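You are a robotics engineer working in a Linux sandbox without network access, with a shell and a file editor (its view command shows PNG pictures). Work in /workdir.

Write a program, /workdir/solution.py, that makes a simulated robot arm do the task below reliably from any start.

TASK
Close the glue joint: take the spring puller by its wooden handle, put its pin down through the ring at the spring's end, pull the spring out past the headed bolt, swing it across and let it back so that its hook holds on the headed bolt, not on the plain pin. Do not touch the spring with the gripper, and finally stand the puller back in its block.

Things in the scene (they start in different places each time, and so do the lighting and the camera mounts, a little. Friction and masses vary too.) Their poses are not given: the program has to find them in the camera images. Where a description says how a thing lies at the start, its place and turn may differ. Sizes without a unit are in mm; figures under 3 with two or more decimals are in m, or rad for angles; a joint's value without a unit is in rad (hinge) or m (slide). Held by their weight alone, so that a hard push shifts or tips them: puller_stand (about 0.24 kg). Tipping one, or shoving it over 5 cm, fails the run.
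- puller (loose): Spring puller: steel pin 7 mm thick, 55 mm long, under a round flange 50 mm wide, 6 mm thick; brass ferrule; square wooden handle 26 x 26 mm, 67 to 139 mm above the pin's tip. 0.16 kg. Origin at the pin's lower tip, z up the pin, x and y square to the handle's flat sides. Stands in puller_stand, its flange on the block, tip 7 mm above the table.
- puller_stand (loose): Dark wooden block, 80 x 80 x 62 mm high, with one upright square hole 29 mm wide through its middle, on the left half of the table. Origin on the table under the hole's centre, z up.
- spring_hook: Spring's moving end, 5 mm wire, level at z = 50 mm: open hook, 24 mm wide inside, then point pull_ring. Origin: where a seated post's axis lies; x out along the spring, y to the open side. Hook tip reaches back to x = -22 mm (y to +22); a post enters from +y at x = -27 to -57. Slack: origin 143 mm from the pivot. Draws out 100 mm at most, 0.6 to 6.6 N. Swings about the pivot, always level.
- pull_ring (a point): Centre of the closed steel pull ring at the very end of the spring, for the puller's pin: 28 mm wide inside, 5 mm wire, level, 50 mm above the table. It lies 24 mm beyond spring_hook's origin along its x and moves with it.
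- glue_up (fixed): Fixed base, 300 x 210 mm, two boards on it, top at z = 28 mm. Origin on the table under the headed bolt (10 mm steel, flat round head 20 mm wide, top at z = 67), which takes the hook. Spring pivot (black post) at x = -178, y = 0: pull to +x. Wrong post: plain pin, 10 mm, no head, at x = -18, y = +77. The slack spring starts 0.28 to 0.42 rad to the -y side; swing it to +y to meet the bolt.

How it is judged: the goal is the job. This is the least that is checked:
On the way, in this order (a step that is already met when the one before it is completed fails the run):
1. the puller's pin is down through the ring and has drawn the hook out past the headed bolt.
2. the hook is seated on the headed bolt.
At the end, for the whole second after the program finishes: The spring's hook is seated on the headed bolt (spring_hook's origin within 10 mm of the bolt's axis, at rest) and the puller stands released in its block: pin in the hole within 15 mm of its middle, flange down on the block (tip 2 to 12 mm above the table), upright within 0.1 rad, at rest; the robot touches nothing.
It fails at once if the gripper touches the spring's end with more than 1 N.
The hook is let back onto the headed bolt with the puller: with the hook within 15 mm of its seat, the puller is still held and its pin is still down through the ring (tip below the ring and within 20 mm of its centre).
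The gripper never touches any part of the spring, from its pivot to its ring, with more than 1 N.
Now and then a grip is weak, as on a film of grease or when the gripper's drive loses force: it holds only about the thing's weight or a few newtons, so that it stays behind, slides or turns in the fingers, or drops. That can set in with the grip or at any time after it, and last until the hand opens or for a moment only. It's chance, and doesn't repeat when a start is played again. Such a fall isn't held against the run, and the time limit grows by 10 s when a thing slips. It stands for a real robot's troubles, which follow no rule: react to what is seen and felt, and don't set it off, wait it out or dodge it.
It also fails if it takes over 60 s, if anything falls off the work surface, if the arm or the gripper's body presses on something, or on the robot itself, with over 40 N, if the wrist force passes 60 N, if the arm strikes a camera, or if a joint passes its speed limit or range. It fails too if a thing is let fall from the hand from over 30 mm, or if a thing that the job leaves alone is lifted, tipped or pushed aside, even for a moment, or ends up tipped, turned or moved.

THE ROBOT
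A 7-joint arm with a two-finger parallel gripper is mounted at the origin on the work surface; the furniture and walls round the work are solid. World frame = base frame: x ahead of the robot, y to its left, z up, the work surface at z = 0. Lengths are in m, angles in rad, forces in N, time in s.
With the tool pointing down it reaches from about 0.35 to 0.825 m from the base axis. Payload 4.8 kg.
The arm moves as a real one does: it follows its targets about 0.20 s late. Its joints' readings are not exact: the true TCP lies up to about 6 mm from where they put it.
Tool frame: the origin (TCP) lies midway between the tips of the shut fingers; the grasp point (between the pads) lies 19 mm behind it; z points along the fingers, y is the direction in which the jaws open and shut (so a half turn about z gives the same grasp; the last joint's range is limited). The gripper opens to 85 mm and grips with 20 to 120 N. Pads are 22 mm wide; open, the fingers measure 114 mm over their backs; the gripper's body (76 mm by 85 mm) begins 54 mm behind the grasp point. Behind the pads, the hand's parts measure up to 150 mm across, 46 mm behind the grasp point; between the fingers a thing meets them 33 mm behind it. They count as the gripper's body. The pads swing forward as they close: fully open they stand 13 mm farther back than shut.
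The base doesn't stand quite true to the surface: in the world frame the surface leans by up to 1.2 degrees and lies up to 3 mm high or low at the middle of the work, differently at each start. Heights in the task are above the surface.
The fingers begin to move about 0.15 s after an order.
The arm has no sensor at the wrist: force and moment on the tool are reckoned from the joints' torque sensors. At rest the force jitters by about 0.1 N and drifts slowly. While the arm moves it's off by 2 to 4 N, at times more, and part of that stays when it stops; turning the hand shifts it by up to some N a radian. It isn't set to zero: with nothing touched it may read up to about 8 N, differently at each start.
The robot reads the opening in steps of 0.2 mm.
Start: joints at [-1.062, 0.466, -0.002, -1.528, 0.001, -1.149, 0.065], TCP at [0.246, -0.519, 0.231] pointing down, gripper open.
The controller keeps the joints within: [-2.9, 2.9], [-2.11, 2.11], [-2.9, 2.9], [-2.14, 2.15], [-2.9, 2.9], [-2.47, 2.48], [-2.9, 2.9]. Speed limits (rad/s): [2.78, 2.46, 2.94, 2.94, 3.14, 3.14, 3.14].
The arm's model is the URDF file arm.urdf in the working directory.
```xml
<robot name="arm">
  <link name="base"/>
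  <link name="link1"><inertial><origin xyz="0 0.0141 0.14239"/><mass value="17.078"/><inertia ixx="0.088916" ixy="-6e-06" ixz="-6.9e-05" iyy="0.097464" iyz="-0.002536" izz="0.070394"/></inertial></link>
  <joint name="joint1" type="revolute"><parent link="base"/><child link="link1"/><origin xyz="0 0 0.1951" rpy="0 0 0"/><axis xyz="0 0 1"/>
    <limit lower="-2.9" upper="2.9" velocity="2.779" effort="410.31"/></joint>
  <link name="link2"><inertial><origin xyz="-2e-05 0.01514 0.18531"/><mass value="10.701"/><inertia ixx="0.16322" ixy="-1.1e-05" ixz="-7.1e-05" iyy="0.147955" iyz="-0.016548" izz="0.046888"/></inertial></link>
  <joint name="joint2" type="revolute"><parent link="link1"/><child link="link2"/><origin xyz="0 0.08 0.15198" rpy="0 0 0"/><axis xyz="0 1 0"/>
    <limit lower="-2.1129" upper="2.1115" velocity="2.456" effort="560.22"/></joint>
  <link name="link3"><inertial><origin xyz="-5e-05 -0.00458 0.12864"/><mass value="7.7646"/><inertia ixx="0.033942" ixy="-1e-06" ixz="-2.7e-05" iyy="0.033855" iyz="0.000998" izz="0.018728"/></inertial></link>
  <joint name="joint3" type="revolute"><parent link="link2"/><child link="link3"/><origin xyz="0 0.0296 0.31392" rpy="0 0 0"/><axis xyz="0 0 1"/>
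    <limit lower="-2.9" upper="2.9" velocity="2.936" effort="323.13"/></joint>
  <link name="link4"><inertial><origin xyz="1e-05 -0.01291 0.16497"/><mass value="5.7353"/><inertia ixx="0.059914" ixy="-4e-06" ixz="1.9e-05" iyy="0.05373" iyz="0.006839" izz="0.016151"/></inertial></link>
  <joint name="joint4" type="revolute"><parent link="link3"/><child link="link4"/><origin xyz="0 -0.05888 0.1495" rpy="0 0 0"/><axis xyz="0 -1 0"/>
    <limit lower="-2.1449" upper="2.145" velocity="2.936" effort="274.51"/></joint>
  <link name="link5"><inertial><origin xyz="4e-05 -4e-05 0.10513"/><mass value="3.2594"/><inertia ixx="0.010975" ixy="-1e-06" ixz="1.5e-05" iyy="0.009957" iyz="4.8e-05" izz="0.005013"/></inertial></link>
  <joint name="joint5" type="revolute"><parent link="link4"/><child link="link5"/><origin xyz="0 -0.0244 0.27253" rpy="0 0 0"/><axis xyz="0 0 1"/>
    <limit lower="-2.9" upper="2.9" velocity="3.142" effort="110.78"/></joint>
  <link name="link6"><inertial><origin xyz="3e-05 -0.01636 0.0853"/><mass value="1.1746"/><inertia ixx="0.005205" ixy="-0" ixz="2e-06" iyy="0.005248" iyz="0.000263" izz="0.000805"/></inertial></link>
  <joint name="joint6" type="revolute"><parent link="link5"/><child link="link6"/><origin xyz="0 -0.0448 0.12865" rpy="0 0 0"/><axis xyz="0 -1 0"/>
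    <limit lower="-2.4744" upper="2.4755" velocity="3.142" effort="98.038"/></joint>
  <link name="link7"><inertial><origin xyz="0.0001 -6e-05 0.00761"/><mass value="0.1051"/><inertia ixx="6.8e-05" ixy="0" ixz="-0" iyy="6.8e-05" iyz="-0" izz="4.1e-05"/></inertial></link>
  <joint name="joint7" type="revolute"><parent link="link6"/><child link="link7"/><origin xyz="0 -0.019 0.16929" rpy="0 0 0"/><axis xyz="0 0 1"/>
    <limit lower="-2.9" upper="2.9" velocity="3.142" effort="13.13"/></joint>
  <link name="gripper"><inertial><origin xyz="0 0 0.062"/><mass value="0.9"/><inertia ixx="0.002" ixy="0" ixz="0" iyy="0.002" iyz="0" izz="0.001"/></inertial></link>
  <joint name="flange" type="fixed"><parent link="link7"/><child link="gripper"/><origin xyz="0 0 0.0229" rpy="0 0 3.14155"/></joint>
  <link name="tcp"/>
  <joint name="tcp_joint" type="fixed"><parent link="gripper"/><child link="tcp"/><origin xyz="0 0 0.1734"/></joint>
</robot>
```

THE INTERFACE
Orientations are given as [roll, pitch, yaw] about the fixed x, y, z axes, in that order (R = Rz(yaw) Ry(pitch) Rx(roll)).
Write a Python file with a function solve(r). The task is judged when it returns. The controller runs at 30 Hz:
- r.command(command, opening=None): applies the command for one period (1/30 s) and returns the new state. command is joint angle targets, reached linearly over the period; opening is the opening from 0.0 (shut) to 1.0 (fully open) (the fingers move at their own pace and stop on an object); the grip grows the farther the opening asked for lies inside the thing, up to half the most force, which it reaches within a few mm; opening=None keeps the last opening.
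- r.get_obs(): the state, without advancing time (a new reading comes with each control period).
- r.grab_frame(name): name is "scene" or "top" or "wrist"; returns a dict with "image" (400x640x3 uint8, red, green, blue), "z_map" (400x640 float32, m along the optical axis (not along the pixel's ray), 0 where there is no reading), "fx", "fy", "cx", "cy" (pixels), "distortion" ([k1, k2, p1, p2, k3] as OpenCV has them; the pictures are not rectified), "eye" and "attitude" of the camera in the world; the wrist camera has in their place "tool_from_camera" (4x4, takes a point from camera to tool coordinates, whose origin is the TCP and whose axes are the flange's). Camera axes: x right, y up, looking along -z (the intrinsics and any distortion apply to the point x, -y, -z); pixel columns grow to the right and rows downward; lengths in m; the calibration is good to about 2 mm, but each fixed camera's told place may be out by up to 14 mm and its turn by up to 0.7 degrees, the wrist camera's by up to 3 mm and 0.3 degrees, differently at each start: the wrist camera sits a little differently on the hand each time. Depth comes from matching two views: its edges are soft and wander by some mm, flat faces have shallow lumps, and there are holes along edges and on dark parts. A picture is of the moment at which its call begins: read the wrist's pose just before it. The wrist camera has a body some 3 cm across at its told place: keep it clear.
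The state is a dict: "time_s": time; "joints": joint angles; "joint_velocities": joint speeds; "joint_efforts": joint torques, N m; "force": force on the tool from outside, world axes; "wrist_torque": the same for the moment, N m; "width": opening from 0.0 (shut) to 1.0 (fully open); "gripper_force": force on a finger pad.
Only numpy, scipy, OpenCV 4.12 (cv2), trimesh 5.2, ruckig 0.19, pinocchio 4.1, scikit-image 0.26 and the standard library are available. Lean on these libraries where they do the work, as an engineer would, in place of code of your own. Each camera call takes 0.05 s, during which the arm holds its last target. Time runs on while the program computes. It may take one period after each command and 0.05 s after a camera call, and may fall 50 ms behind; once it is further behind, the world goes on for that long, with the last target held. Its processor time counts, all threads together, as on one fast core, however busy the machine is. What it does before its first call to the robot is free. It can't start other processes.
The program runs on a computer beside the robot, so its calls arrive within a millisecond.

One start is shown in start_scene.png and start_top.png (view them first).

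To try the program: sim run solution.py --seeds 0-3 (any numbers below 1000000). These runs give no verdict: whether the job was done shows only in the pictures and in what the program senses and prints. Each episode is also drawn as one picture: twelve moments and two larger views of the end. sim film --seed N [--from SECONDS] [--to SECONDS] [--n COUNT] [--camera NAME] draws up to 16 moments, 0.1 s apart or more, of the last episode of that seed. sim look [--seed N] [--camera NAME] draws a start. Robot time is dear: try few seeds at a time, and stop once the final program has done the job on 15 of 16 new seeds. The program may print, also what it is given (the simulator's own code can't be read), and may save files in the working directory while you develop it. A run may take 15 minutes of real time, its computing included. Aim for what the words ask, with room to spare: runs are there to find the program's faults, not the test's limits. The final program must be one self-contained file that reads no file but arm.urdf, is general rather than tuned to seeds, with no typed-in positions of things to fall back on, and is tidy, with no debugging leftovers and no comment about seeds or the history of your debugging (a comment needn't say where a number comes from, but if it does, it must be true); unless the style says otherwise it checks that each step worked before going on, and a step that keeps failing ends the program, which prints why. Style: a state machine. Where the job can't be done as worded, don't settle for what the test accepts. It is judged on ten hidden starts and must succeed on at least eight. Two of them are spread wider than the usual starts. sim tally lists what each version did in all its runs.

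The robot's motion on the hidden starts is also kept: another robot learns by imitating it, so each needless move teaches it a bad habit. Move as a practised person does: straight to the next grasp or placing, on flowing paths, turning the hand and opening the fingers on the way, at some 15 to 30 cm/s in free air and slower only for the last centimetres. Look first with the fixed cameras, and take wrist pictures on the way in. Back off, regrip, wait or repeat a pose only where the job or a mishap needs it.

View /workdir/start_scene.png

View /workdir/start_top.png

```bash
cd /workdir; ls -la; sim --help; sim run --help; sim look --help; sim film --help; nproc; cat arm.urdf | head -5
```

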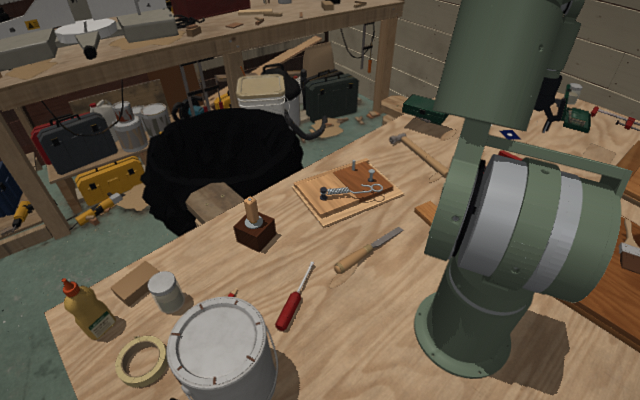

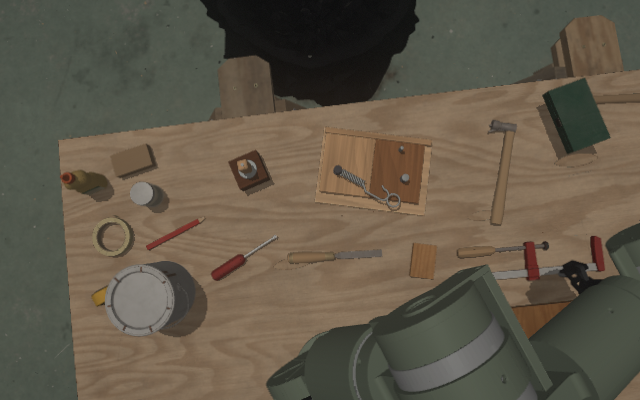

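```text
total 648
drwxr-xr-x  3 agent agent   4096 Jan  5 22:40 .
drwxr-xr-x 23 root  root    4096 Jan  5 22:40 ..
-rw-r--r--  1 agent agent   3493 Jan  1  1970 arm.urdf
drwxr-xr-x  2 agent agent   4096 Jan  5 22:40 pics
-rw-r--r--  1 agent agent 367411 Jan  1  1970 start_scene.png
-rw-r--r--  1 agent agent 277596 Jan  1  1970 start_top.png
usage: sim [-h] {run,look,film,tally} ...

positional arguments:
  {run,look,film,tally}

options:
  -h, --help            show this help message and exit
usage: sim run [-h] [--seeds SEEDS] [--film] program

positional arguments:
  program

options:
  -h, --help     show this help message and exit
  --seeds SEEDS
  --film
usage: sim look [-h] [--seed SEED] [--camera CAMERA]

options:
  -h, --help       show this help message and exit
  --seed SEED
  --camera CAMERA
usage: sim film [-h] [--seed SEED] [--from START] [--to STOP] [--n N]
                [--camera CAMERA]

options:
  -h, --help       show this help message and exit
  --seed SEED
  --from START
  --to STOP
  --n N
  --camera CAMERA
4
<robot name="arm">
  <link name="base"/>
  <link name="link1"><inertial><origin xyz="0 0.0141 0.14239"/><mass value="17.078"/><inertia ixx="0.088916" ixy="-6e-06" ixz="-6.9e-05" iyy="0.097464" iyz="-0.002536" izz="0.070394"/></inertial></link>
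  <joint name="joint1" type="revolute"><parent link="base"/><child link="link1"/><origin xyz="0 0 0.1951" rpy="0 0 0"/><axis xyz="0 0 1"/>
    <limit lower="-2.9" upper="2.9" velocity="2.779" effort="410.31"/></joint>
```

```bash
cd /workdir; mkdir -p dev data; cat > dev/cap.py <<'E'
import pickle, time, os, numpy as np
def solve(r):
    d={'obs':r.get_obs()}
    for n in ('top','scene','wrist'): d[n]=r.grab_frame(n)
    d['top2']=r.grab_frame('top')
    print(d['obs'])
    for n in ('top','scene','wrist'): print(n,{k:v for k,v in d[n].items() if k not in('image','z_map')})
    tag='%.4f'%d['top']['eye'][0]
    print(tag)
    pickle.dump(d,open('/workdir/data/c_%s.pkl'%tag,'wb'))
E
time sim run dev/cap.py --seeds 0-7; ls data pics
```

```text
seed 0: ran (1.5 s)
  peaks (forces smoothed over 0.04 s; joint_speed as a share of its limit): {'wrist_N': 0.04, 'joint_speed': 0.0}
  printed:
    {'time_s': 0.0, 'joints': array([-1.06159599e+00,  4.66209598e-01, -1.51972806e-03, -1.52819153e+00,
            8.62788500e-04, -1.14871054e+00,  6.46074728e-02]), 'joint_velocities': array([-2.48606795e-03, -1.05402380e-03, -2.12175029e-03,  6.78626785e-05,
            8.30399339e-04,  3.50301390e-03,  3.58133133e-04]), 'joint_efforts': array([-1.97166588e+00, -7.40363037e+01, -6.01707865e+00,  2.83721738e+01,
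           -2.05272316e+00,  1.28630330e-01,  5.22869908e-02]), 'force': array([ 1.94193512,  1.38261516, -2.16598576]), 'wrist_torque': array([ 0.21460078, -0.23265237,  0.04340239]), 'gripper_force': 0.0, 'width': 0.9993442622950818}
    top {'fx': 501.12658027631113, 'fy': 501.12658027631113, 'cx': 324.47055742821794, 'cy': 188.8068606719963, 'distortion': array([-0.03747686,  0.        ,  0.        ,  0.        ,  0.        ]), 'eye': array([0.39177734, 0.03797635, 1.37752206]), 'attitude': array([ 0.08118558,  0.01005394, -1.57381158])}
    scene {'fx': 355.7643606761941, 'fy': 355.7643606761941, 'cx': 322.25343863923433, 'cy': 199.58541342416785, 'distortion': array([-0.07220212,  0.        ,  0.        ,  0.        ,  0.        ]), 'eye': array([-0.12832035,  0.46925823,  0.74157177]), 'attitude': array([ 0.82741587,  0.03092543, -2.25739133])}
    wrist {'fx': 364.24019775486113, 'fy': 364.24019775486113, 'cx': 316.08514375265884, 'cy': 201.40820304818274, 'distortion': array([-0.05968558,  0.        ,  0.        ,  0.        ,  0.        ]), 'tool_from_camera': array([[-1.04670550e-04,  9.65781404e-01,  2.59357416e-01,
             6.64172225e-02],
           [ 9.99999757e-01, -7.77515865e-05,  6.93103606e-04,
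            -1.08061038e-02],
           [ 6.89552024e-04,  2.59357426e-01, -9.65781161e-01,
            -1.41955249e-01],
           [ 0.00000000e+00,  0.00000000e+00,  0.00000000e+00,
             1.00000000e+00]])}
    0.3918
seed 1: ran (1.5 s)
  peaks (forces smoothed over 0.04 s; joint_speed as a share of its limit): {'wrist_N': 0.04, 'joint_speed': 0.0}
  printed:
    {'time_s': 0.0, 'joints': array([-1.06161333e+00,  4.66216353e-01, -1.53629466e-03, -1.52819538e+00,
            8.60800273e-04, -1.14869699e+00,  6.45978892e-02]), 'joint_velocities': array([-0.00204367, -0.00018324,  0.00264249,  0.00228586,  0.00196383,
            0.00181153,  0.00091201]), 'joint_efforts': array([ 2.00787934e+00, -7.34092646e+01, -3.34752631e+00,  3.75307237e+01,
           -8.27808756e-01, -4.84205322e-01, -6.78868357e-02]), 'force': array([-0.44329226, -2.99345133, -0.60373171]), 'wrist_torque': array([-0.02527234,  0.01032298, -0.06979592]), 'gripper_force': 0.0, 'width': 0.9993442622950818}
    top {'fx': 501.12658027631113, 'fy': 501.12658027631113, 'cx': 324.47055742821794, 'cy': 188.8068606719963, 'distortion': array([-0.03747686,  0.        ,  0.        ,  0.        ,  0.        ]), 'eye': array([0.40377732, 0.0471336 , 1.365251  ]), 'attitude': array([ 0.04114186, -0.00164799, -1.58978138])}
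    scene {'fx': 355.7643606761941, 'fy': 355.7643606761941, 'cx': 322.25343863923433, 'cy': 199.58541342416785, 'distortion': array([-0.07220212,  0.        ,  0.        ,  0.        ,  0.        ]), 'eye': array([-0.0968027 ,  0.49900849,  0.73789745]), 'attitude': array([ 0.83066432, -0.00271176, -2.2032246 ])}
    wrist {'fx': 364.24019775486113, 'fy': 364.24019775486113, 'cx': 316.08514375265884, 'cy': 201.40820304818274, 'distortion': array([-0.05968558,  0.        ,  0.        ,  0.        ,  0.        ]), 'tool_from_camera': array([[-1.04670550e-04,  9.65781404e-01,  2.59357416e-01,
             6.64174384e-02],
           [ 9.99999757e-01, -7.77515865e-05,  6.93103606e-04,
            -1.08080103e-02],
           [ 6.89552024e-04,  2.59357426e-01, -9.65781161e-01,
            -1.41956957e-01],
           [ 0.00000000e+00,  0.00000000e+00,  0.00000000e+00,
             1.00000000e+00]])}
    0.4038
seed 2: ran (1.5 s)
  peaks (forces smoothed over 0.04 s; joint_speed as a share of its limit): {'wrist_N': 0.01, 'joint_speed': 0.0}
  printed:
    {'time_s': 0.0, 'joints': array([-1.06157909e+00,  4.66213851e-01, -1.52136659e-03, -1.52819228e+00,
            8.59398111e-04, -1.14869372e+00,  6.46011584e-02]), 'joint_velocities': array([ 0.00155147,  0.00094781,  0.001634  , -0.00213332,  0.00102013,
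            0.00094883,  0.00041634]), 'joint_efforts': array([-8.85005535e-01, -7.39519602e+01, -4.88138571e+00,  3.91558798e+01,
           -1.56135866e+00,  1.37620319e-02, -2.18082532e-02]), 'force': array([-0.16620138,  0.23675574, -2.30464973]), 'wrist_torque': array([ 0.05038447, -0.16783345, -0.02398976]), 'gripper_force': 0.0, 'width': 0.9993442622950818}
    top {'fx': 501.12658027631113, 'fy': 501.12658027631113, 'cx': 324.47055742821794, 'cy': 188.8068606719963, 'distortion': array([-0.03747686,  0.        ,  0.        ,  0.        ,  0.        ]), 'eye': array([0.3695379 , 0.01484661, 1.4005349 ]), 'attitude': array([ 0.08563844,  0.02131552, -1.6013908 ])}
    scene {'fx': 355.7643606761941, 'fy': 355.7643606761941, 'cx': 322.25343863923433, 'cy': 199.58541342416785, 'distortion': array([-0.07220212,  0.        ,  0.        ,  0.        ,  0.        ]), 'eye': array([-0.13840028,  0.47341709,  0.73783271]), 'attitude': array([ 0.82930979,  0.0174762 , -2.21733786])}
    wrist {'fx': 364.24019775486113, 'fy': 364.24019775486113, 'cx': 316.08514375265884, 'cy': 201.40820304818274, 'distortion': array([-0.05968558,  0.        ,  0.        ,  0.        ,  0.        ]), 'tool_from_camera': array([[-1.04670550e-04,  9.65781404e-01,  2.59357416e-01,
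             6.64147902e-02],
           [ 9.99999757e-01, -7.77515865e-05,  6.93103606e-04,
            -1.08133623e-02],
           [ 6.89552024e-04,  2.59357426e-01, -9.65781161e-01,
            -1.41957451e-01],
           [ 0.00000000e+00,  0.00000000e+00,  0.00000000e+00,
             1.00000000e+00]])}
    0.3695
seed 3: ran (1.5 s)
  peaks (forces smoothed over 0.04 s; joint_speed as a share of its limit): {'wrist_N': 0.03, 'joint_speed': 0.0}
  printed:
    {'time_s': 0.0, 'joints': array([-1.06157734e+00,  4.66222889e-01, -1.51887747e-03, -1.52818697e+00,
            8.72952246e-04, -1.14869766e+00,  6.46026203e-02]), 'joint_velocities': array([ 0.00025941,  0.00139226, -0.00044708, -0.00132166, -0.000146  ,
           -0.0014657 ,  0.00017141]), 'joint_efforts': array([-2.28721731e+00, -9.54116410e+01, -5.81584431e+00,  3.71676212e+01,
           -1.47446764e+00, -3.26383155e-02,  6.16141097e-02]), 'force': array([1.16196163, 1.10501392, 2.27597533]), 'wrist_torque': array([-0.02201906, -0.09817153,  0.05065853]), 'gripper_force': 0.0, 'width': 0.9993442622950818}
    top {'fx': 501.12658027631113, 'fy': 501.12658027631113, 'cx': 324.47055742821794, 'cy': 188.8068606719963, 'distortion': array([-0.03747686,  0.        ,  0.        ,  0.        ,  0.        ]), 'eye': array([0.36113729, 0.02634202, 1.39032494]), 'attitude': array([ 0.0849997 ,  0.00483993, -1.58294755])}
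    scene {'fx': 355.7643606761941, 'fy': 355.7643606761941, 'cx': 322.25343863923433, 'cy': 199.58541342416785, 'distortion': array([-0.07220212,  0.        ,  0.        ,  0.        ,  0.        ]), 'eye': array([-0.13820134,  0.49289295,  0.72735379]), 'attitude': array([ 0.85553897, -0.00325348, -2.18820964])}
    wrist {'fx': 364.24019775486113, 'fy': 364.24019775486113, 'cx': 316.08514375265884, 'cy': 201.40820304818274, 'distortion': array([-0.05968558,  0.        ,  0.        ,  0.        ,  0.        ]), 'tool_from_camera': array([[-1.04670550e-04,  9.65781404e-01,  2.59357416e-01,
             6.64168835e-02],
           [ 9.99999757e-01, -7.77515865e-05,  6.93103606e-04,
            -1.08083930e-02],
           [ 6.89552024e-04,  2.59357426e-01, -9.65781161e-01,
            -1.41956503e-01],
           [ 0.00000000e+00,  0.00000000e+00,  0.00000000e+00,
             1.00000000e+00]])}
    0.3611
seed 4: ran (1.5 s)
  peaks (forces smoothed over 0.04 s; joint_speed as a share of its limit): {'wrist_N': 0.03, 'joint_speed': 0.0}
  printed:
    {'time_s': 0.0, 'joints': array([-1.06161041e+00,  4.66219989e-01, -1.53238828e-03, -1.52818592e+00,
            8.62520178e-04, -1.14869917e+00,  6.45918419e-02]), 'joint_velocities': array([-7.98280062e-04, -1.02678422e-03, -1.16523639e-03,  4.41930857e-04,
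            6.39446905e-04,  5.61935016e-05,  1.44113920e-04]), 'joint_efforts': array([  3.14355576, -73.73370925,  -1.84606748,  38.72131738,
             0.15345093,   0.23493188,   0.18857646]), 'force': array([-4.15032923, -1.35658839, -0.67516558]), 'wrist_torque': array([-0.21562411,  0.58741725,  0.20200658]), 'gripper_force': 0.0, 'width': 0.9993442622950818}
    top {'fx': 501.12658027631113, 'fy': 501.12658027631113, 'cx': 324.47055742821794, 'cy': 188.8068606719963, 'distortion': array([-0.03747686,  0.        ,  0.        ,  0.        ,  0.        ]), 'eye': array([0.40097079, 0.04747801, 1.36099181]), 'attitude': array([ 0.07239931, -0.00871711, -1.60885135])}
    scene {'fx': 355.7643606761941, 'fy': 355.7643606761941, 'cx': 322.25343863923433, 'cy': 199.58541342416785, 'distortion': array([-0.07220212,  0.        ,  0.        ,  0.        ,  0.        ]), 'eye': array([-0.10904959,  0.50818851,  0.76596193]), 'attitude': array([ 0.82200979, -0.0187885 , -2.22138138])}
    wrist {'fx': 364.24019775486113, 'fy': 364.24019775486113, 'cx': 316.08514375265884, 'cy': 201.40820304818274, 'distortion': array([-0.05968558,  0.        ,  0.        ,  0.        ,  0.        ]), 'tool_from_camera': array([[-1.04670550e-04,  9.65781404e-01,  2.59357416e-01,
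             6.64182109e-02],
           [ 9.99999757e-01, -7.77515865e-05,  6.93103606e-04,
            -1.08069653e-02],
           [ 6.89552024e-04,  2.59357426e-01, -9.65781161e-01,
            -1.41957208e-01],
           [ 0.00000000e+00,  0.00000000e+00,  0.00000000e+00,
             1.00000000e+00]])}
    0.4010
seed 5: ran (1.5 s)
  peaks (forces smoothed over 0.04 s; joint_speed as a share of its limit): {'wrist_N': 0.03, 'joint_speed': 0.0}
  printed:
    {'time_s': 0.0, 'joints': array([-1.06158379e+00,  4.66203388e-01, -1.52565004e-03, -1.52820228e+00,
            8.66651382e-04, -1.14870783e+00,  6.45903321e-02]), 'joint_velocities': array([-0.00112542, -0.00222487,  0.00067134, -0.00011454,  0.00080058,
           -0.00305423, -0.00155775]), 'joint_efforts': array([-2.41077061e-01, -9.48807844e+01, -3.96003845e+00,  3.79775887e+01,
           -6.36642370e-01, -4.43688797e-01, -2.56292620e-03]), 'force': array([-0.6610997 , -1.27057339, -0.60187669]), 'wrist_torque': array([-0.49753456,  0.26464744, -0.00483657]), 'gripper_force': 0.0, 'width': 0.9993442622950818}
    top {'fx': 501.12658027631113, 'fy': 501.12658027631113, 'cx': 324.47055742821794, 'cy': 188.8068606719963, 'distortion': array([-0.03747686,  0.        ,  0.        ,  0.        ,  0.        ]), 'eye': array([0.36246081, 0.01755027, 1.38841397]), 'attitude': array([ 0.09074494,  0.01498244, -1.59603388])}
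    scene {'fx': 355.7643606761941, 'fy': 355.7643606761941, 'cx': 322.25343863923433, 'cy': 199.58541342416785, 'distortion': array([-0.07220212,  0.        ,  0.        ,  0.        ,  0.        ]), 'eye': array([-0.11758718,  0.49756591,  0.7391498 ]), 'attitude': array([ 0.86493727,  0.01839712, -2.20800144])}
    wrist {'fx': 364.24019775486113, 'fy': 364.24019775486113, 'cx': 316.08514375265884, 'cy': 201.40820304818274, 'distortion': array([-0.05968558,  0.        ,  0.        ,  0.        ,  0.        ]), 'tool_from_camera': array([[-1.04670550e-04,  9.65781404e-01,  2.59357416e-01,
             6.64146664e-02],
           [ 9.99999757e-01, -7.77515865e-05,  6.93103606e-04,
            -1.08122657e-02],
           [ 6.89552024e-04,  2.59357426e-01, -9.65781161e-01,
            -1.41956458e-01],
           [ 0.00000000e+00,  0.00000000e+00,  0.00000000e+00,
             1.00000000e+00]])}
    0.3625
seed 6: ran (1.5 s)
  peaks (forces smoothed over 0.04 s; joint_speed as a share of its limit): {'wrist_N': 0.04, 'joint_speed': 0.0}
  printed:
    {'time_s': 0.0, 'joints': array([-1.06161342e+00,  4.66208042e-01, -1.53418984e-03, -1.52819485e+00,
            8.54473857e-04, -1.14869444e+00,  6.45990899e-02]), 'joint_velocities': array([ 2.32928594e-04, -1.33728426e-03, -8.68983535e-04,  7.90675000e-04,
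            4.77513972e-04, -4.82261539e-04,  7.26970266e-05]), 'joint_efforts': array([  0.29273826, -72.86853712,  -4.18523056,  28.46313788,
            -1.88307256,   0.7355527 ,  -0.46081858]), 'force': array([0.24851143, 2.58568544, 0.09356527]), 'wrist_torque': array([ 0.3857559 , -0.01836126, -0.46015731]), 'gripper_force': 0.0, 'width': 0.9993442622950818}
    top {'fx': 501.12658027631113, 'fy': 501.12658027631113, 'cx': 324.47055742821794, 'cy': 188.8068606719963, 'distortion': array([-0.03747686,  0.        ,  0.        ,  0.        ,  0.        ]), 'eye': array([0.38611783, 0.01983006, 1.3998651 ]), 'attitude': array([ 0.06515523,  0.00237756, -1.5438143 ])}
    scene {'fx': 355.7643606761941, 'fy': 355.7643606761941, 'cx': 322.25343863923433, 'cy': 199.58541342416785, 'distortion': array([-0.07220212,  0.        ,  0.        ,  0.        ,  0.        ]), 'eye': array([-0.09805906,  0.50943479,  0.77044635]), 'attitude': array([ 0.83399297,  0.01390128, -2.23623   ])}
    wrist {'fx': 364.24019775486113, 'fy': 364.24019775486113, 'cx': 316.08514375265884, 'cy': 201.40820304818274, 'distortion': array([-0.05968558,  0.        ,  0.        ,  0.        ,  0.        ]), 'tool_from_camera': array([[-1.04670550e-04,  9.65781404e-01,  2.59357416e-01,
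             6.64175423e-02],
           [ 9.99999757e-01, -7.77515865e-05,  6.93103606e-04,
            -1.08078729e-02],
           [ 6.89552024e-04,  2.59357426e-01, -9.65781161e-01,
            -1.41956993e-01],
           [ 0.00000000e+00,  0.00000000e+00,  0.00000000e+00,
             1.00000000e+00]])}
    0.3861
seed 7: ran (1.5 s)
  peaks (forces smoothed over 0.04 s; joint_speed as a share of its limit): {'wrist_N': 0.03, 'joint_speed': 0.0}
  printed:
    {'time_s': 0.0, 'joints': array([-1.06158249e+00,  4.66213137e-01, -1.52192152e-03, -1.52820198e+00,
            8.66908144e-04, -1.14870512e+00,  6.45989985e-02]), 'joint_velocities': array([ 0.00013842,  0.00034029,  0.00199602, -0.00136993,  0.00116034,
            0.00129892, -0.00128048]), 'joint_efforts': array([-1.25140830e+00, -9.53142941e+01, -4.98243851e+00,  2.65972849e+01,
           -1.20766199e+00, -5.57084777e-01, -7.73111266e-02]), 'force': array([ 0.69047687, -1.67615379, -0.09389652]), 'wrist_torque': array([-0.19620715, -0.07051349, -0.07254286]), 'gripper_force': 0.0, 'width': 0.9993442622950818}
    top {'fx': 501.12658027631113, 'fy': 501.12658027631113, 'cx': 324.47055742821794, 'cy': 188.8068606719963, 'distortion': array([-0.03747686,  0.        ,  0.        ,  0.        ,  0.        ]), 'eye': array([0.36771553, 0.0282012 , 1.36309226]), 'attitude': array([ 0.08058836, -0.01002702, -1.58325551])}
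    scene {'fx': 355.7643606761941, 'fy': 355.7643606761941, 'cx': 322.25343863923433, 'cy': 199.58541342416785, 'distortion': array([-0.07220212,  0.        ,  0.        ,  0.        ,  0.        ]), 'eye': array([-0.15146709,  0.47894372,  0.72850923]), 'attitude': array([ 0.87490271,  0.02866674, -2.2192543 ])}
    wrist {'fx': 364.24019775486113, 'fy': 364.24019775486113, 'cx': 316.08514375265884, 'cy': 201.40820304818274, 'distortion': array([-0.05968558,  0.        ,  0.        ,  0.        ,  0.        ]), 'tool_from_camera': array([[-1.04670550e-04,  9.65781404e-01,  2.59357416e-01,
             6.64193282e-02],
           [ 9.99999757e-01, -7.77515865e-05,  6.93103606e-04,
            -1.08080382e-02],
           [ 6.89552024e-04,  2.59357426e-01, -9.65781161e-01,
            -1.41959507e-01],
           [ 0.00000000e+00,  0.00000000e+00,  0.00000000e+00,
             1.00000000e+00]])}
    0.3677
8 run
data:
c_0.3611.pkl
c_0.3625.pkl
c_0.3677.pkl
c_0.3695.pkl
c_0.3861.pkl
c_0.3918.pkl
c_0.4010.pkl
c_0.4038.pkl

pics:

real	0m27.009s
user	0m0.031s
sys	0m0.009s
```

```bash
cd /workdir/data; i=0; for t in 0.3918 0.4038 0.3695 0.3611 0.4010 0.3625 0.3861 0.3677; do mv c_$t.pkl s$i.pkl; i=$((i+1)); done; cd ..; cat > dev/v.py <<'E'
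import pickle,cv2,numpy as np
from scipy.spatial.transform import Rotation as Ro
def cloud(f):
    K=np.array([[f['fx'],0,f['cx']],[0,f['fy'],f['cy']],[0,0,1]])
    u,v=np.meshgrid(np.arange(640.),np.arange(400.))
    n=cv2.undistortPoints(np.stack([u,v],-1).reshape(-1,1,2),K,f['distortion']).reshape(400,640,2)
    z=f['z_map']; P=np.stack([n[...,0]*z,-n[...,1]*z,-z],-1)
    return P@Ro.from_euler('xyz',f['attitude']).as_matrix().T+f['eye']
if __name__=='__main__':
  T=[];H=[];S=[]
  for i in range(8):
    d=pickle.load(open(f'data/s{i}.pkl','rb'))
    T.append(d['top']['image'][...,::-1]);S.append(d['scene']['image'][...,::-1])
    if i<2:
      for n,sl in (('top',np.s_[90:270,170:490]),('scene',np.s_[110:290,170:490])):
        P=cloud(d[n]); h=cv2.applyColorMap(np.clip((P[...,2]+.02)/.16*255,0,255).astype('uint8'),cv2.COLORMAP_TURBO); h[d[n]['z_map']==0]=0
        H.append(cv2.resize(np.hstack([d[n]['image'][...,::-1][sl],h[sl]]),None,fx=2.5,fy=2.5,interpolation=0))
  cv2.imwrite('pics/tops.png',np.vstack([np.hstack(T[i:i+2]) for i in range(0,8,2)]))
  cv2.imwrite('pics/scenes.png',np.vstack([np.hstack(S[i:i+2]) for i in range(0,8,2)]))
  cv2.imwrite('pics/h.png',np.vstack(H))
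E
python dev/v.py
```

View /workdir/pics/tops.png

View /workdir/pics/h.png

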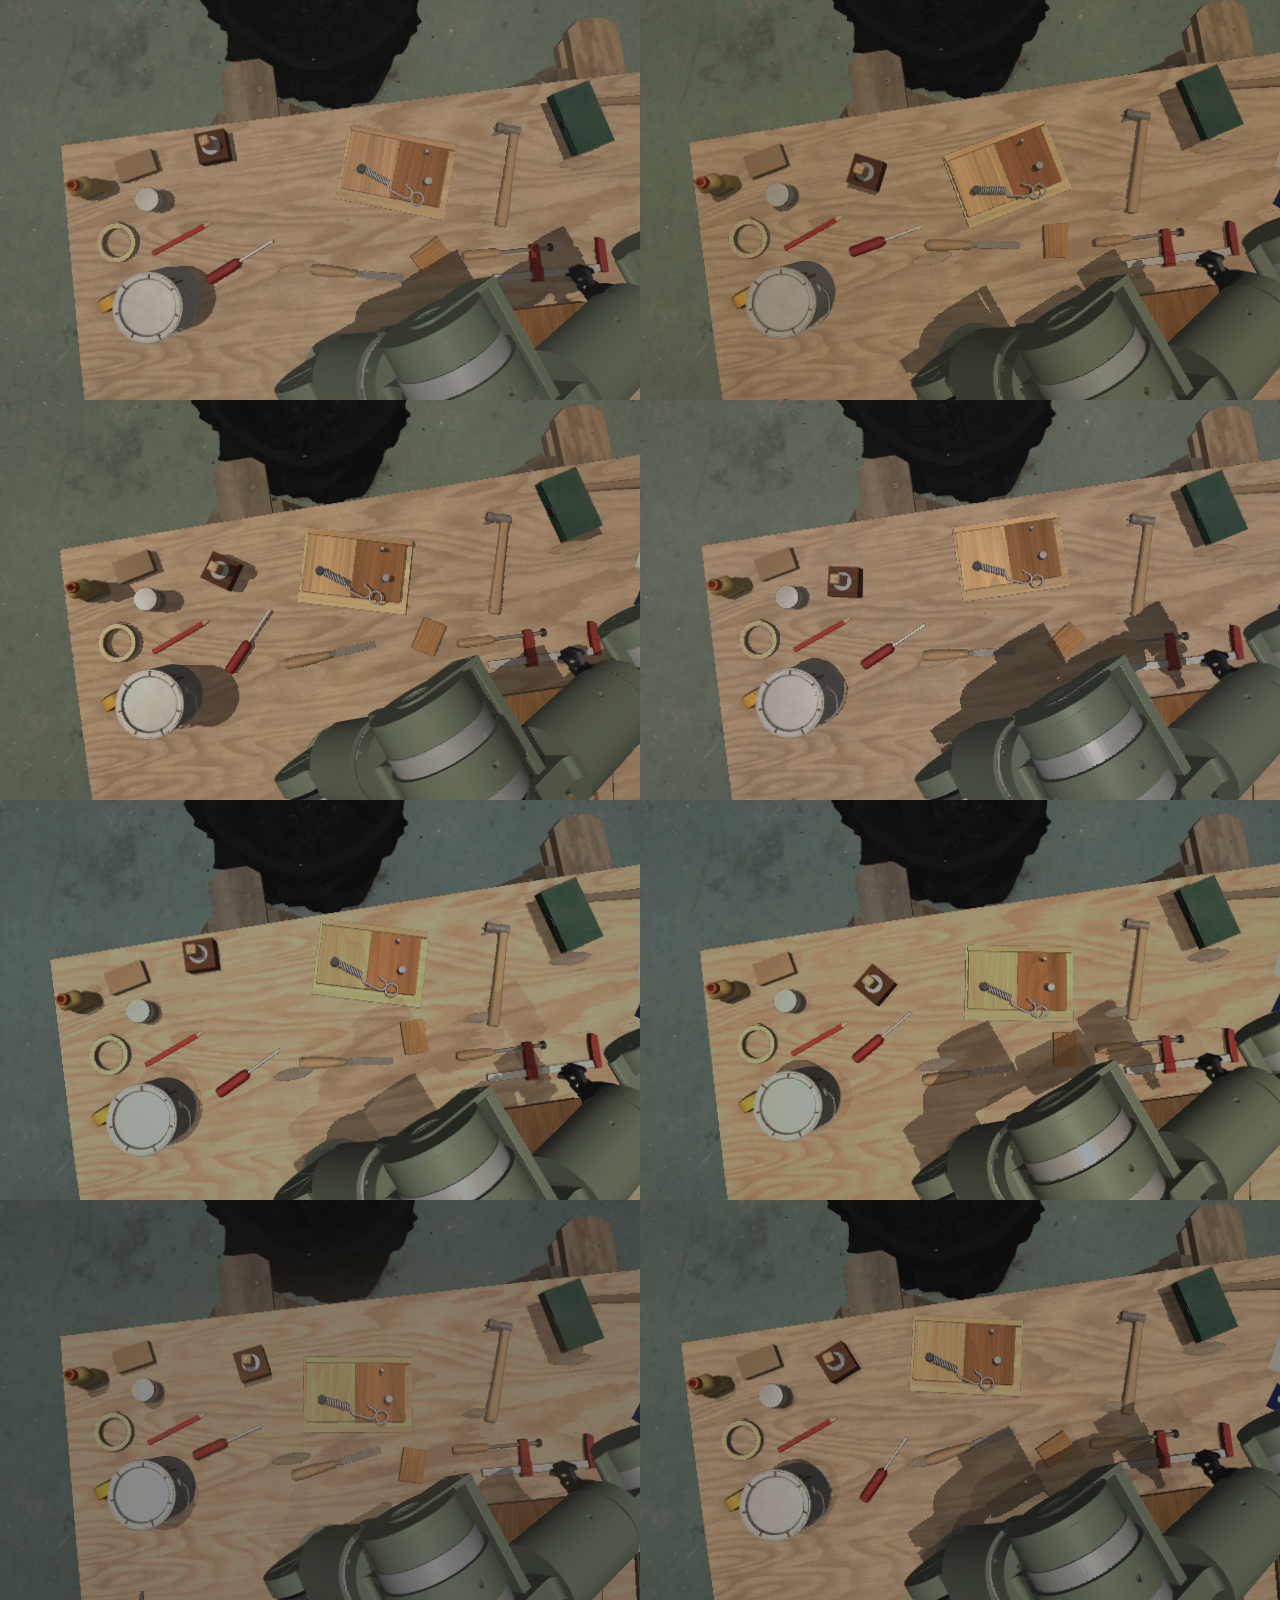

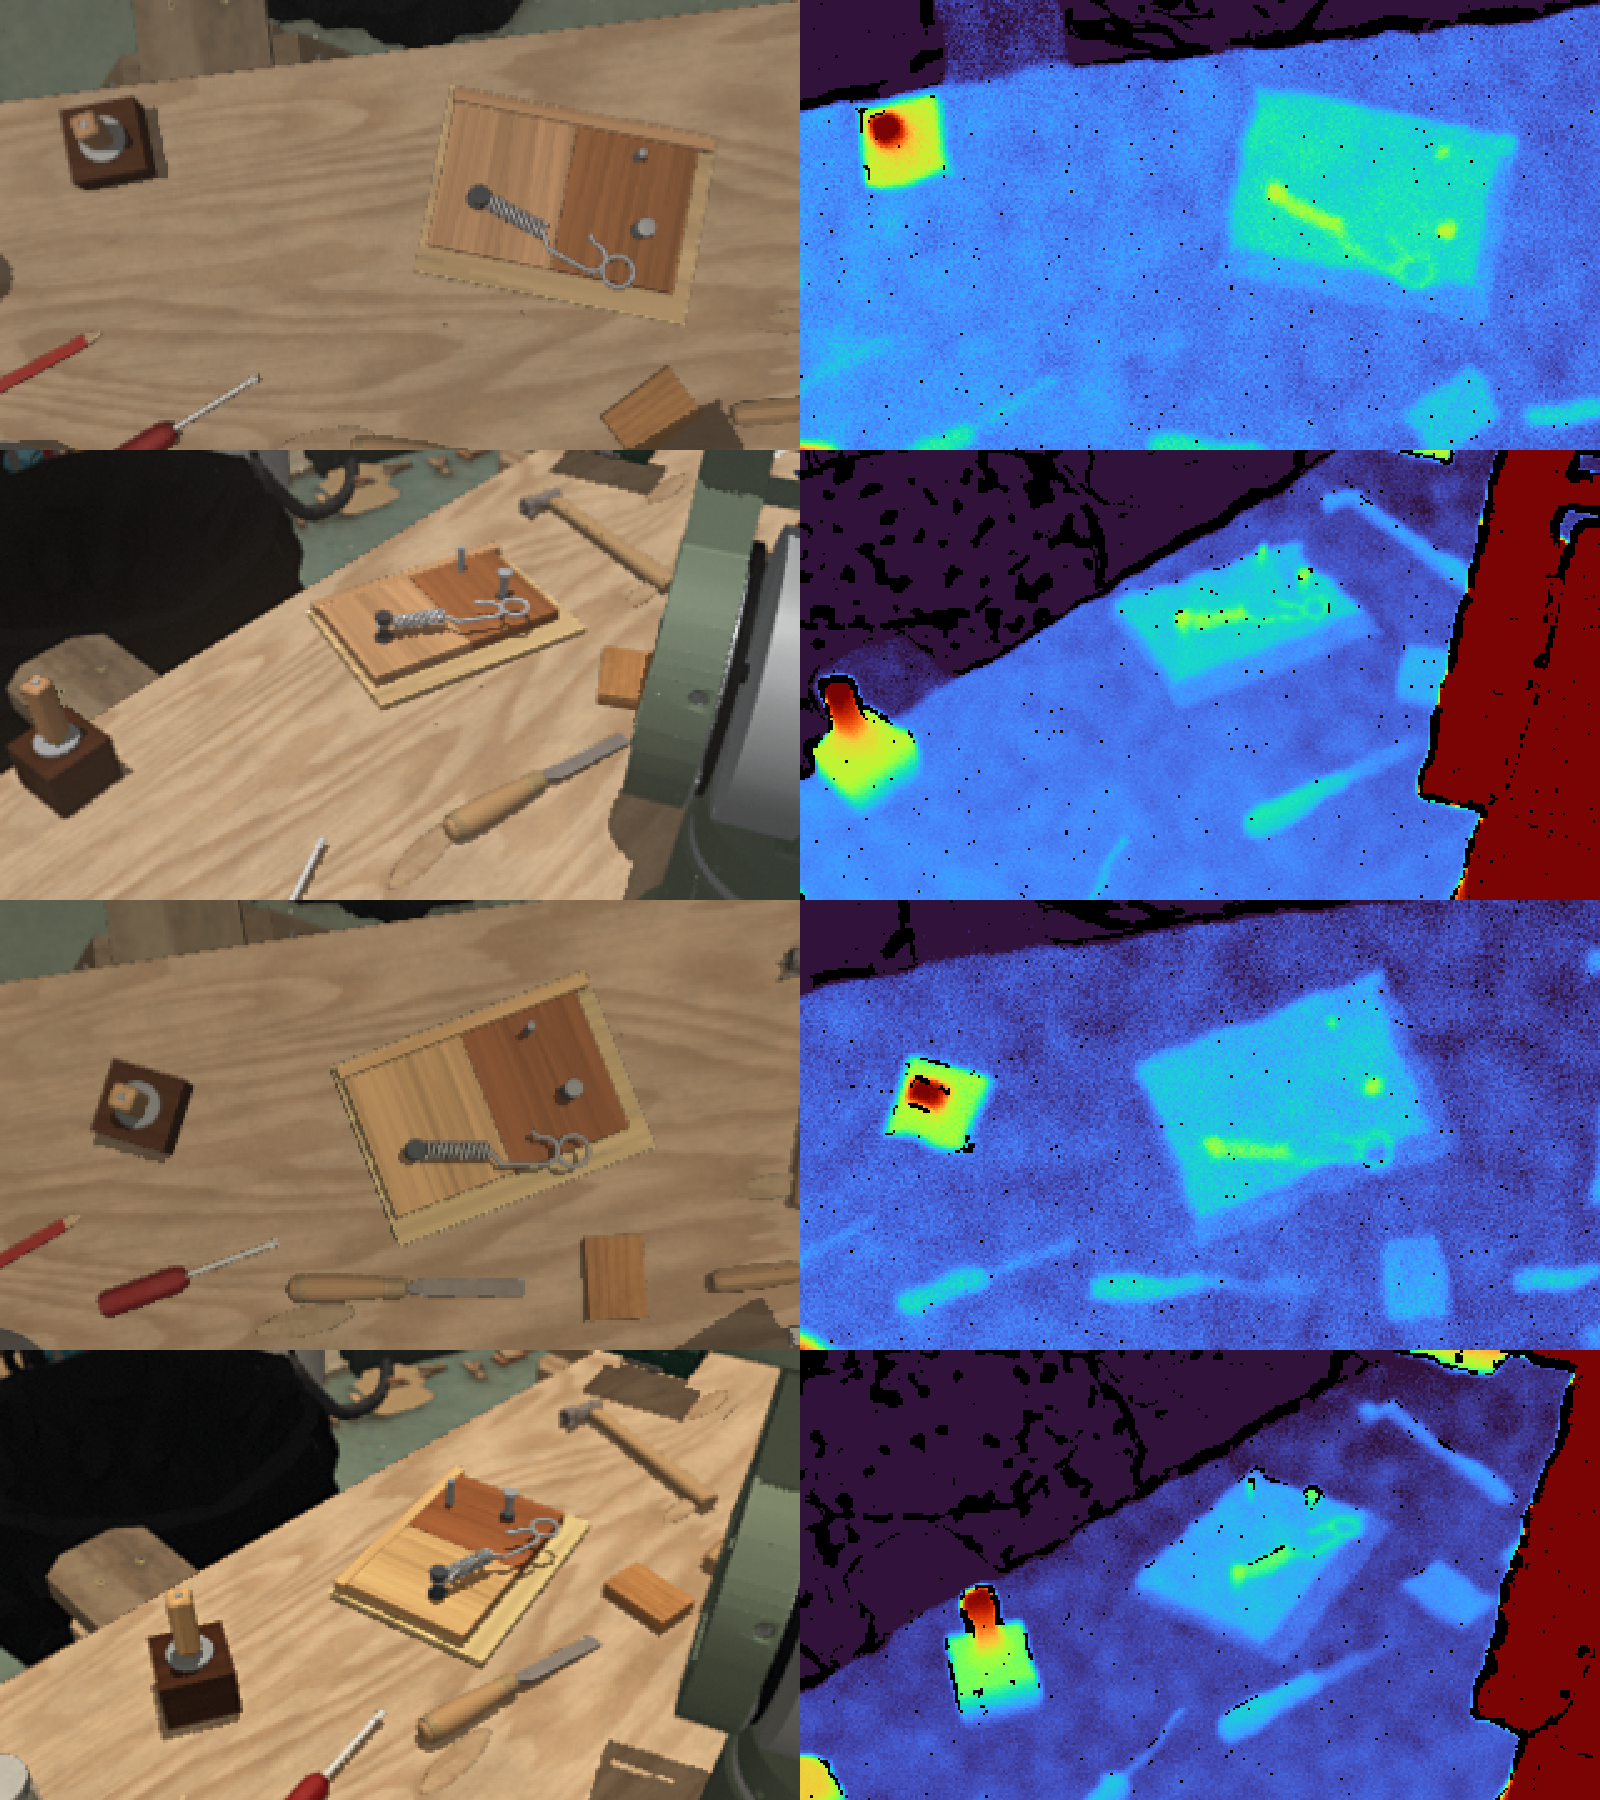

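```bash
cd /workdir; cat > dev/core.py <<'E'
import cv2
import numpy as np
import pinocchio as pin
from ruckig import InputParameter, Ruckig, Trajectory
from scipy import ndimage
from scipy.optimize import least_squares
from scipy.spatial.transform import Rotation
cv2.setNumThreads(1)
DT=1/30
UP=np.array([0,0,1.])
def pose(R,p):
    T=np.eye(4); T[:3,:3]=R; T[:3,3]=p; return T
def apply(T,p): return np.asarray(p)@T[:3,:3].T+T[:3,3]
def down(yaw): return Rotation.from_euler('xyz',[np.pi,0,yaw]).as_matrix()
class Stroke:
    def __init__(s,a,b,speed,accel=0.8,turn=1.2):
        s.shift=b[:3,3]-a[:3,3]; s.turn=pin.log3(b[:3,:3]@a[:3,:3].T)
        d=max(np.linalg.norm(s.shift),1e-4); an=max(np.linalg.norm(s.turn),1e-4)
        i=InputParameter(1); i.current_position=[0.]; i.target_position=[1.]
        i.max_velocity=[min(speed/d,turn/an)]; ac=min(accel/d,3/an); i.max_acceleration=[ac]; i.max_jerk=[ac*7]
        s.tr=Trajectory(1); Ruckig(1).calculate(i,s.tr); s.t=0
    def share(s): return s.tr.at_time(min(s.t,s.tr.duration))[0][0]
class Arm:
    def __init__(s,r):
        s.r=r; s.m=pin.buildModelFromUrdf('arm.urdf'); s.d=s.m.createData(); s.f=s.m.getFrameId('tcp')
        s.obs=r.get_obs(); s.q=np.array(s.obs['joints']); s.goal=s.fk(s.q); s.base=s.goal.copy(); s.cmd=s.goal.copy(); s.strokes=[]; s.opening=1.; s.log=[]
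    def fk(s,q):
        pin.framesForwardKinematics(s.m,s.d,q); return s.d.oMf[s.f].homogeneous.copy()
    def tcp(s): return s.fk(np.array(s.obs['joints']))
    def ik(s,T,q):
        q=q.copy()
        for k in range(3):
            C=s.fk(q); e=np.r_[T[:3,3]-C[:3,3],pin.log3(T[:3,:3]@C[:3,:3].T)]
            J=pin.computeFrameJacobian(s.m,s.d,q,s.f,pin.LOCAL_WORLD_ALIGNED)
            Ji=J.T@np.linalg.inv(J@J.T+1e-5*np.eye(6)); n=np.zeros(7); n[2]=-0.01*q[2]
            q+=Ji@e+n-Ji@J@n
        return q
    def go(s,T,speed):
        s.strokes.append(Stroke(s.goal,T,speed)); s.goal=T.copy()
    def tick(s):
        T=s.base.copy()
        for k in s.strokes:
            k.t+=DT; a=k.share(); T[:3,3]+=a*k.shift; T[:3,:3]=pin.exp3(a*k.turn)@T[:3,:3]
        if all(k.t>=k.tr.duration for k in s.strokes): s.strokes=[]; s.base=T.copy()
        s.cmd=T; s.q=s.ik(T,s.q); s.obs=s.r.command(s.q,s.opening); s.log.append(dict(s.obs,cmd=T,tcp=s.tcp(),qc=s.q))
    def left(s): return np.linalg.norm(s.goal[:3,3]-s.cmd[:3,3])
    def run(s,left=0):
        while s.strokes and (left==0 or s.left()>left): s.tick()
    def wait(s,t):
        for _ in range(round(t/DT)): s.tick()
    def look(s,n):
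        s.obs=s.r.get_obs(); T=s.tcp(); f=s.r.grab_frame(n); f['tcp']=T; f['obs']=s.obs; f['name']=n; return f
_rays={}
class View:
    def __init__(s,f):
        s.K=np.array([[f['fx'],0,f['cx']],[0,f['fy'],f['cy']],[0,0,1]]); s.dist=np.array(f['distortion']); s.image=f['image']; s.z=f['z_map']
        T=f['tcp']@f['tool_from_camera'] if 'tool_from_camera' in f else pose(Rotation.from_euler('xyz',f['attitude']).as_matrix(),f['eye'])
        s.T=T@np.diag([1,-1,-1,1.])
        if f['fx'] not in _rays:
            u,v=np.meshgrid(np.arange(640.),np.arange(400.))
            n=cv2.undistortPoints(np.stack([u,v],-1).reshape(-1,1,2),s.K,s.dist).reshape(400,640,2)
            _rays[f['fx']]=np.dstack([n,np.ones((400,640))])
        s.rays=_rays[f['fx']]
    def cloud(s): return apply(s.T,s.rays*s.z[...,None])
    def project(s,P):
        c=apply(np.linalg.inv(s.T),P); n=c[...,:2]/c[...,2:]; r2=(n**2).sum(-1,keepdims=True)
        return n*(1+s.dist[0]*r2)*[s.K[0,0],s.K[1,1]]+s.K[:2,2]
def plane(P,tols=(0.012,0.006,0.004,0.004)):
    A=np.c_[P[:,:2],np.ones(len(P))]; c=np.array([0,0,np.median(P[:,2])])
    for t in tols:
        k=abs(P[:,2]-A@c)<t; c=np.linalg.lstsq(A[k],P[k,2],rcond=None)[0]
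    return c
def coarse(v):
    P=v.cloud(); ok=(v.z>0)&(P[...,0]>.2)&(np.hypot(P[...,0],P[...,1])<.9)
    c=plane(P[ok&(abs(P[...,2])<.04)][::5]); h=P[...,2]-P[...,:2]@c[:2]-c[2]
    out={'plane':c}
    L,n=ndimage.label(ok&(h>.045)&(h<.2))
    for i in range(1,n+1):
        k=L==i
        if k.sum()<300: continue
        top=k&(abs(h-.062)<.008)
        if top.sum()<100: continue
        rc=cv2.minAreaRect(P[top][:,:2].astype('f4')); 
        if min(rc[1])>.065 and max(rc[1])<.1 and h[k].max()>.11 and np.median(v.image[top].max(1))<110 and top.sum()>350: out['stand']=(rc,P[k&(h>h[k].max()-.015)].mean(0),h[k].max())
    L,n=ndimage.label(ndimage.binary_opening(ndimage.binary_closing(ok&(h>.02)&(h<.075)),iterations=3))
    for i in range(1,n+1):
        k=L==i
        if k.sum()<3000: continue
        rc=cv2.minAreaRect(P[k][:,:2].astype('f4'))
        if .24<max(rc[1])<.33 and .15<min(rc[1])<.24: out['glue']=rc
    return out
E
cat > dev/t1.py <<'E'
import sys; sys.path.insert(0,'dev')
from core import *
import pickle
np.set_printoptions(precision=4,suppress=True)
for i in range(8):
    d=pickle.load(open(f'data/s{i}.pkl','rb'))
    for n in('top','scene'):
        o=coarse(View(d[n])); print(i,n,o['plane'],np.hstack(o['stand'][0]) if 'stand' in o else None,o.get('stand',[0])[1:],np.hstack(o.get('glue',[0])))
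E
python dev/t1.py
```

```text
0 top [-0.0048  0.0118  0.0078] [ 0.6126  0.3545  0.0802  0.079  11.2147] (array([0.6137, 0.3495, 0.1529]), np.float64(0.15170356769585067)) [0]
0 scene [-0.0074  0.02    0.005 ] [0.5941 0.3446 0.0821 0.0835 7.4615] (array([0.5908, 0.3469, 0.1466]), np.float64(0.14609300998238728)) [0]
1 top [-0.0193  0.0075  0.0044] [ 0.5096  0.3054  0.0813  0.0769 73.446 ] (array([0.5143, 0.3009, 0.1396]), np.float64(0.15003154829975623)) [ 0.514  -0.0622  0.1875  0.2783 18.9081]
1 scene [-0.0149  0.0055 -0.0022] None [] [0]
2 top [0.0042 0.0169 0.0063] [ 0.5469  0.3196  0.0797  0.0751 64.581 ] (array([0.5467, 0.3174, 0.1575]), np.float64(0.15175436089709576)) [0]
2 scene [ 0.0055  0.0241 -0.016 ] [ 0.5298  0.33    0.0771  0.0885 65.9141] (array([0.5214, 0.3272, 0.134 ]), np.float64(0.14608277180893647)) [0]
3 top [ 0.0128 -0.0021 -0.0035] [0.5002 0.3559 0.0703 0.0785 0.2757] (array([0.4964, 0.3553, 0.1457]), np.float64(0.1524604955993463)) [0]
3 scene [ 0.0232  0.0002 -0.0166] None [] [0]
4 top [-0.0191 -0.0017  0.0022] [0.5988 0.3622 0.0784 0.0777 7.4977] (array([0.5996, 0.3618, 0.1317]), np.float64(0.1503038676515983)) [0]
4 scene [-0.0182 -0.005   0.0184] [0.5939 0.3645 0.0825 0.08   5.2618] (array([0.5931, 0.3624, 0.1454]), np.float64(0.1470263033868084)) [0]
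5 top [-0.0049  0.0161 -0.0041] [ 0.505   0.2755  0.0844  0.0781 46.2709] (array([0.5027, 0.2729, 0.1402]), np.float64(0.14932155084868412)) [0]
5 scene [-0.0041  0.0129  0.0025] [ 0.5091  0.2784  0.0812  0.0891 49.6541] (array([0.5037, 0.2806, 0.1445]), np.float64(0.14694777425460875)) [0]
6 top [-0.0127 -0.0036  0.0148] [ 0.5391  0.2209  0.0795  0.0777 16.9068] (array([0.5385, 0.2213, 0.1472]), np.float64(0.14802141816136866)) [ 0.4776 -0.0575  0.2808  0.1869 89.151 ]
6 scene [-0.0071  0.0049  0.0142] None [] [0]
7 top [ 0.0155  0.0162 -0.0027] [ 0.5515  0.3495  0.0836  0.0827 32.8937] (array([0.5459, 0.3494, 0.1563]), np.float64(0.1525831183307104)) [0]
7 scene [ 0.0049  0.02   -0.0047] None [] [0]
```

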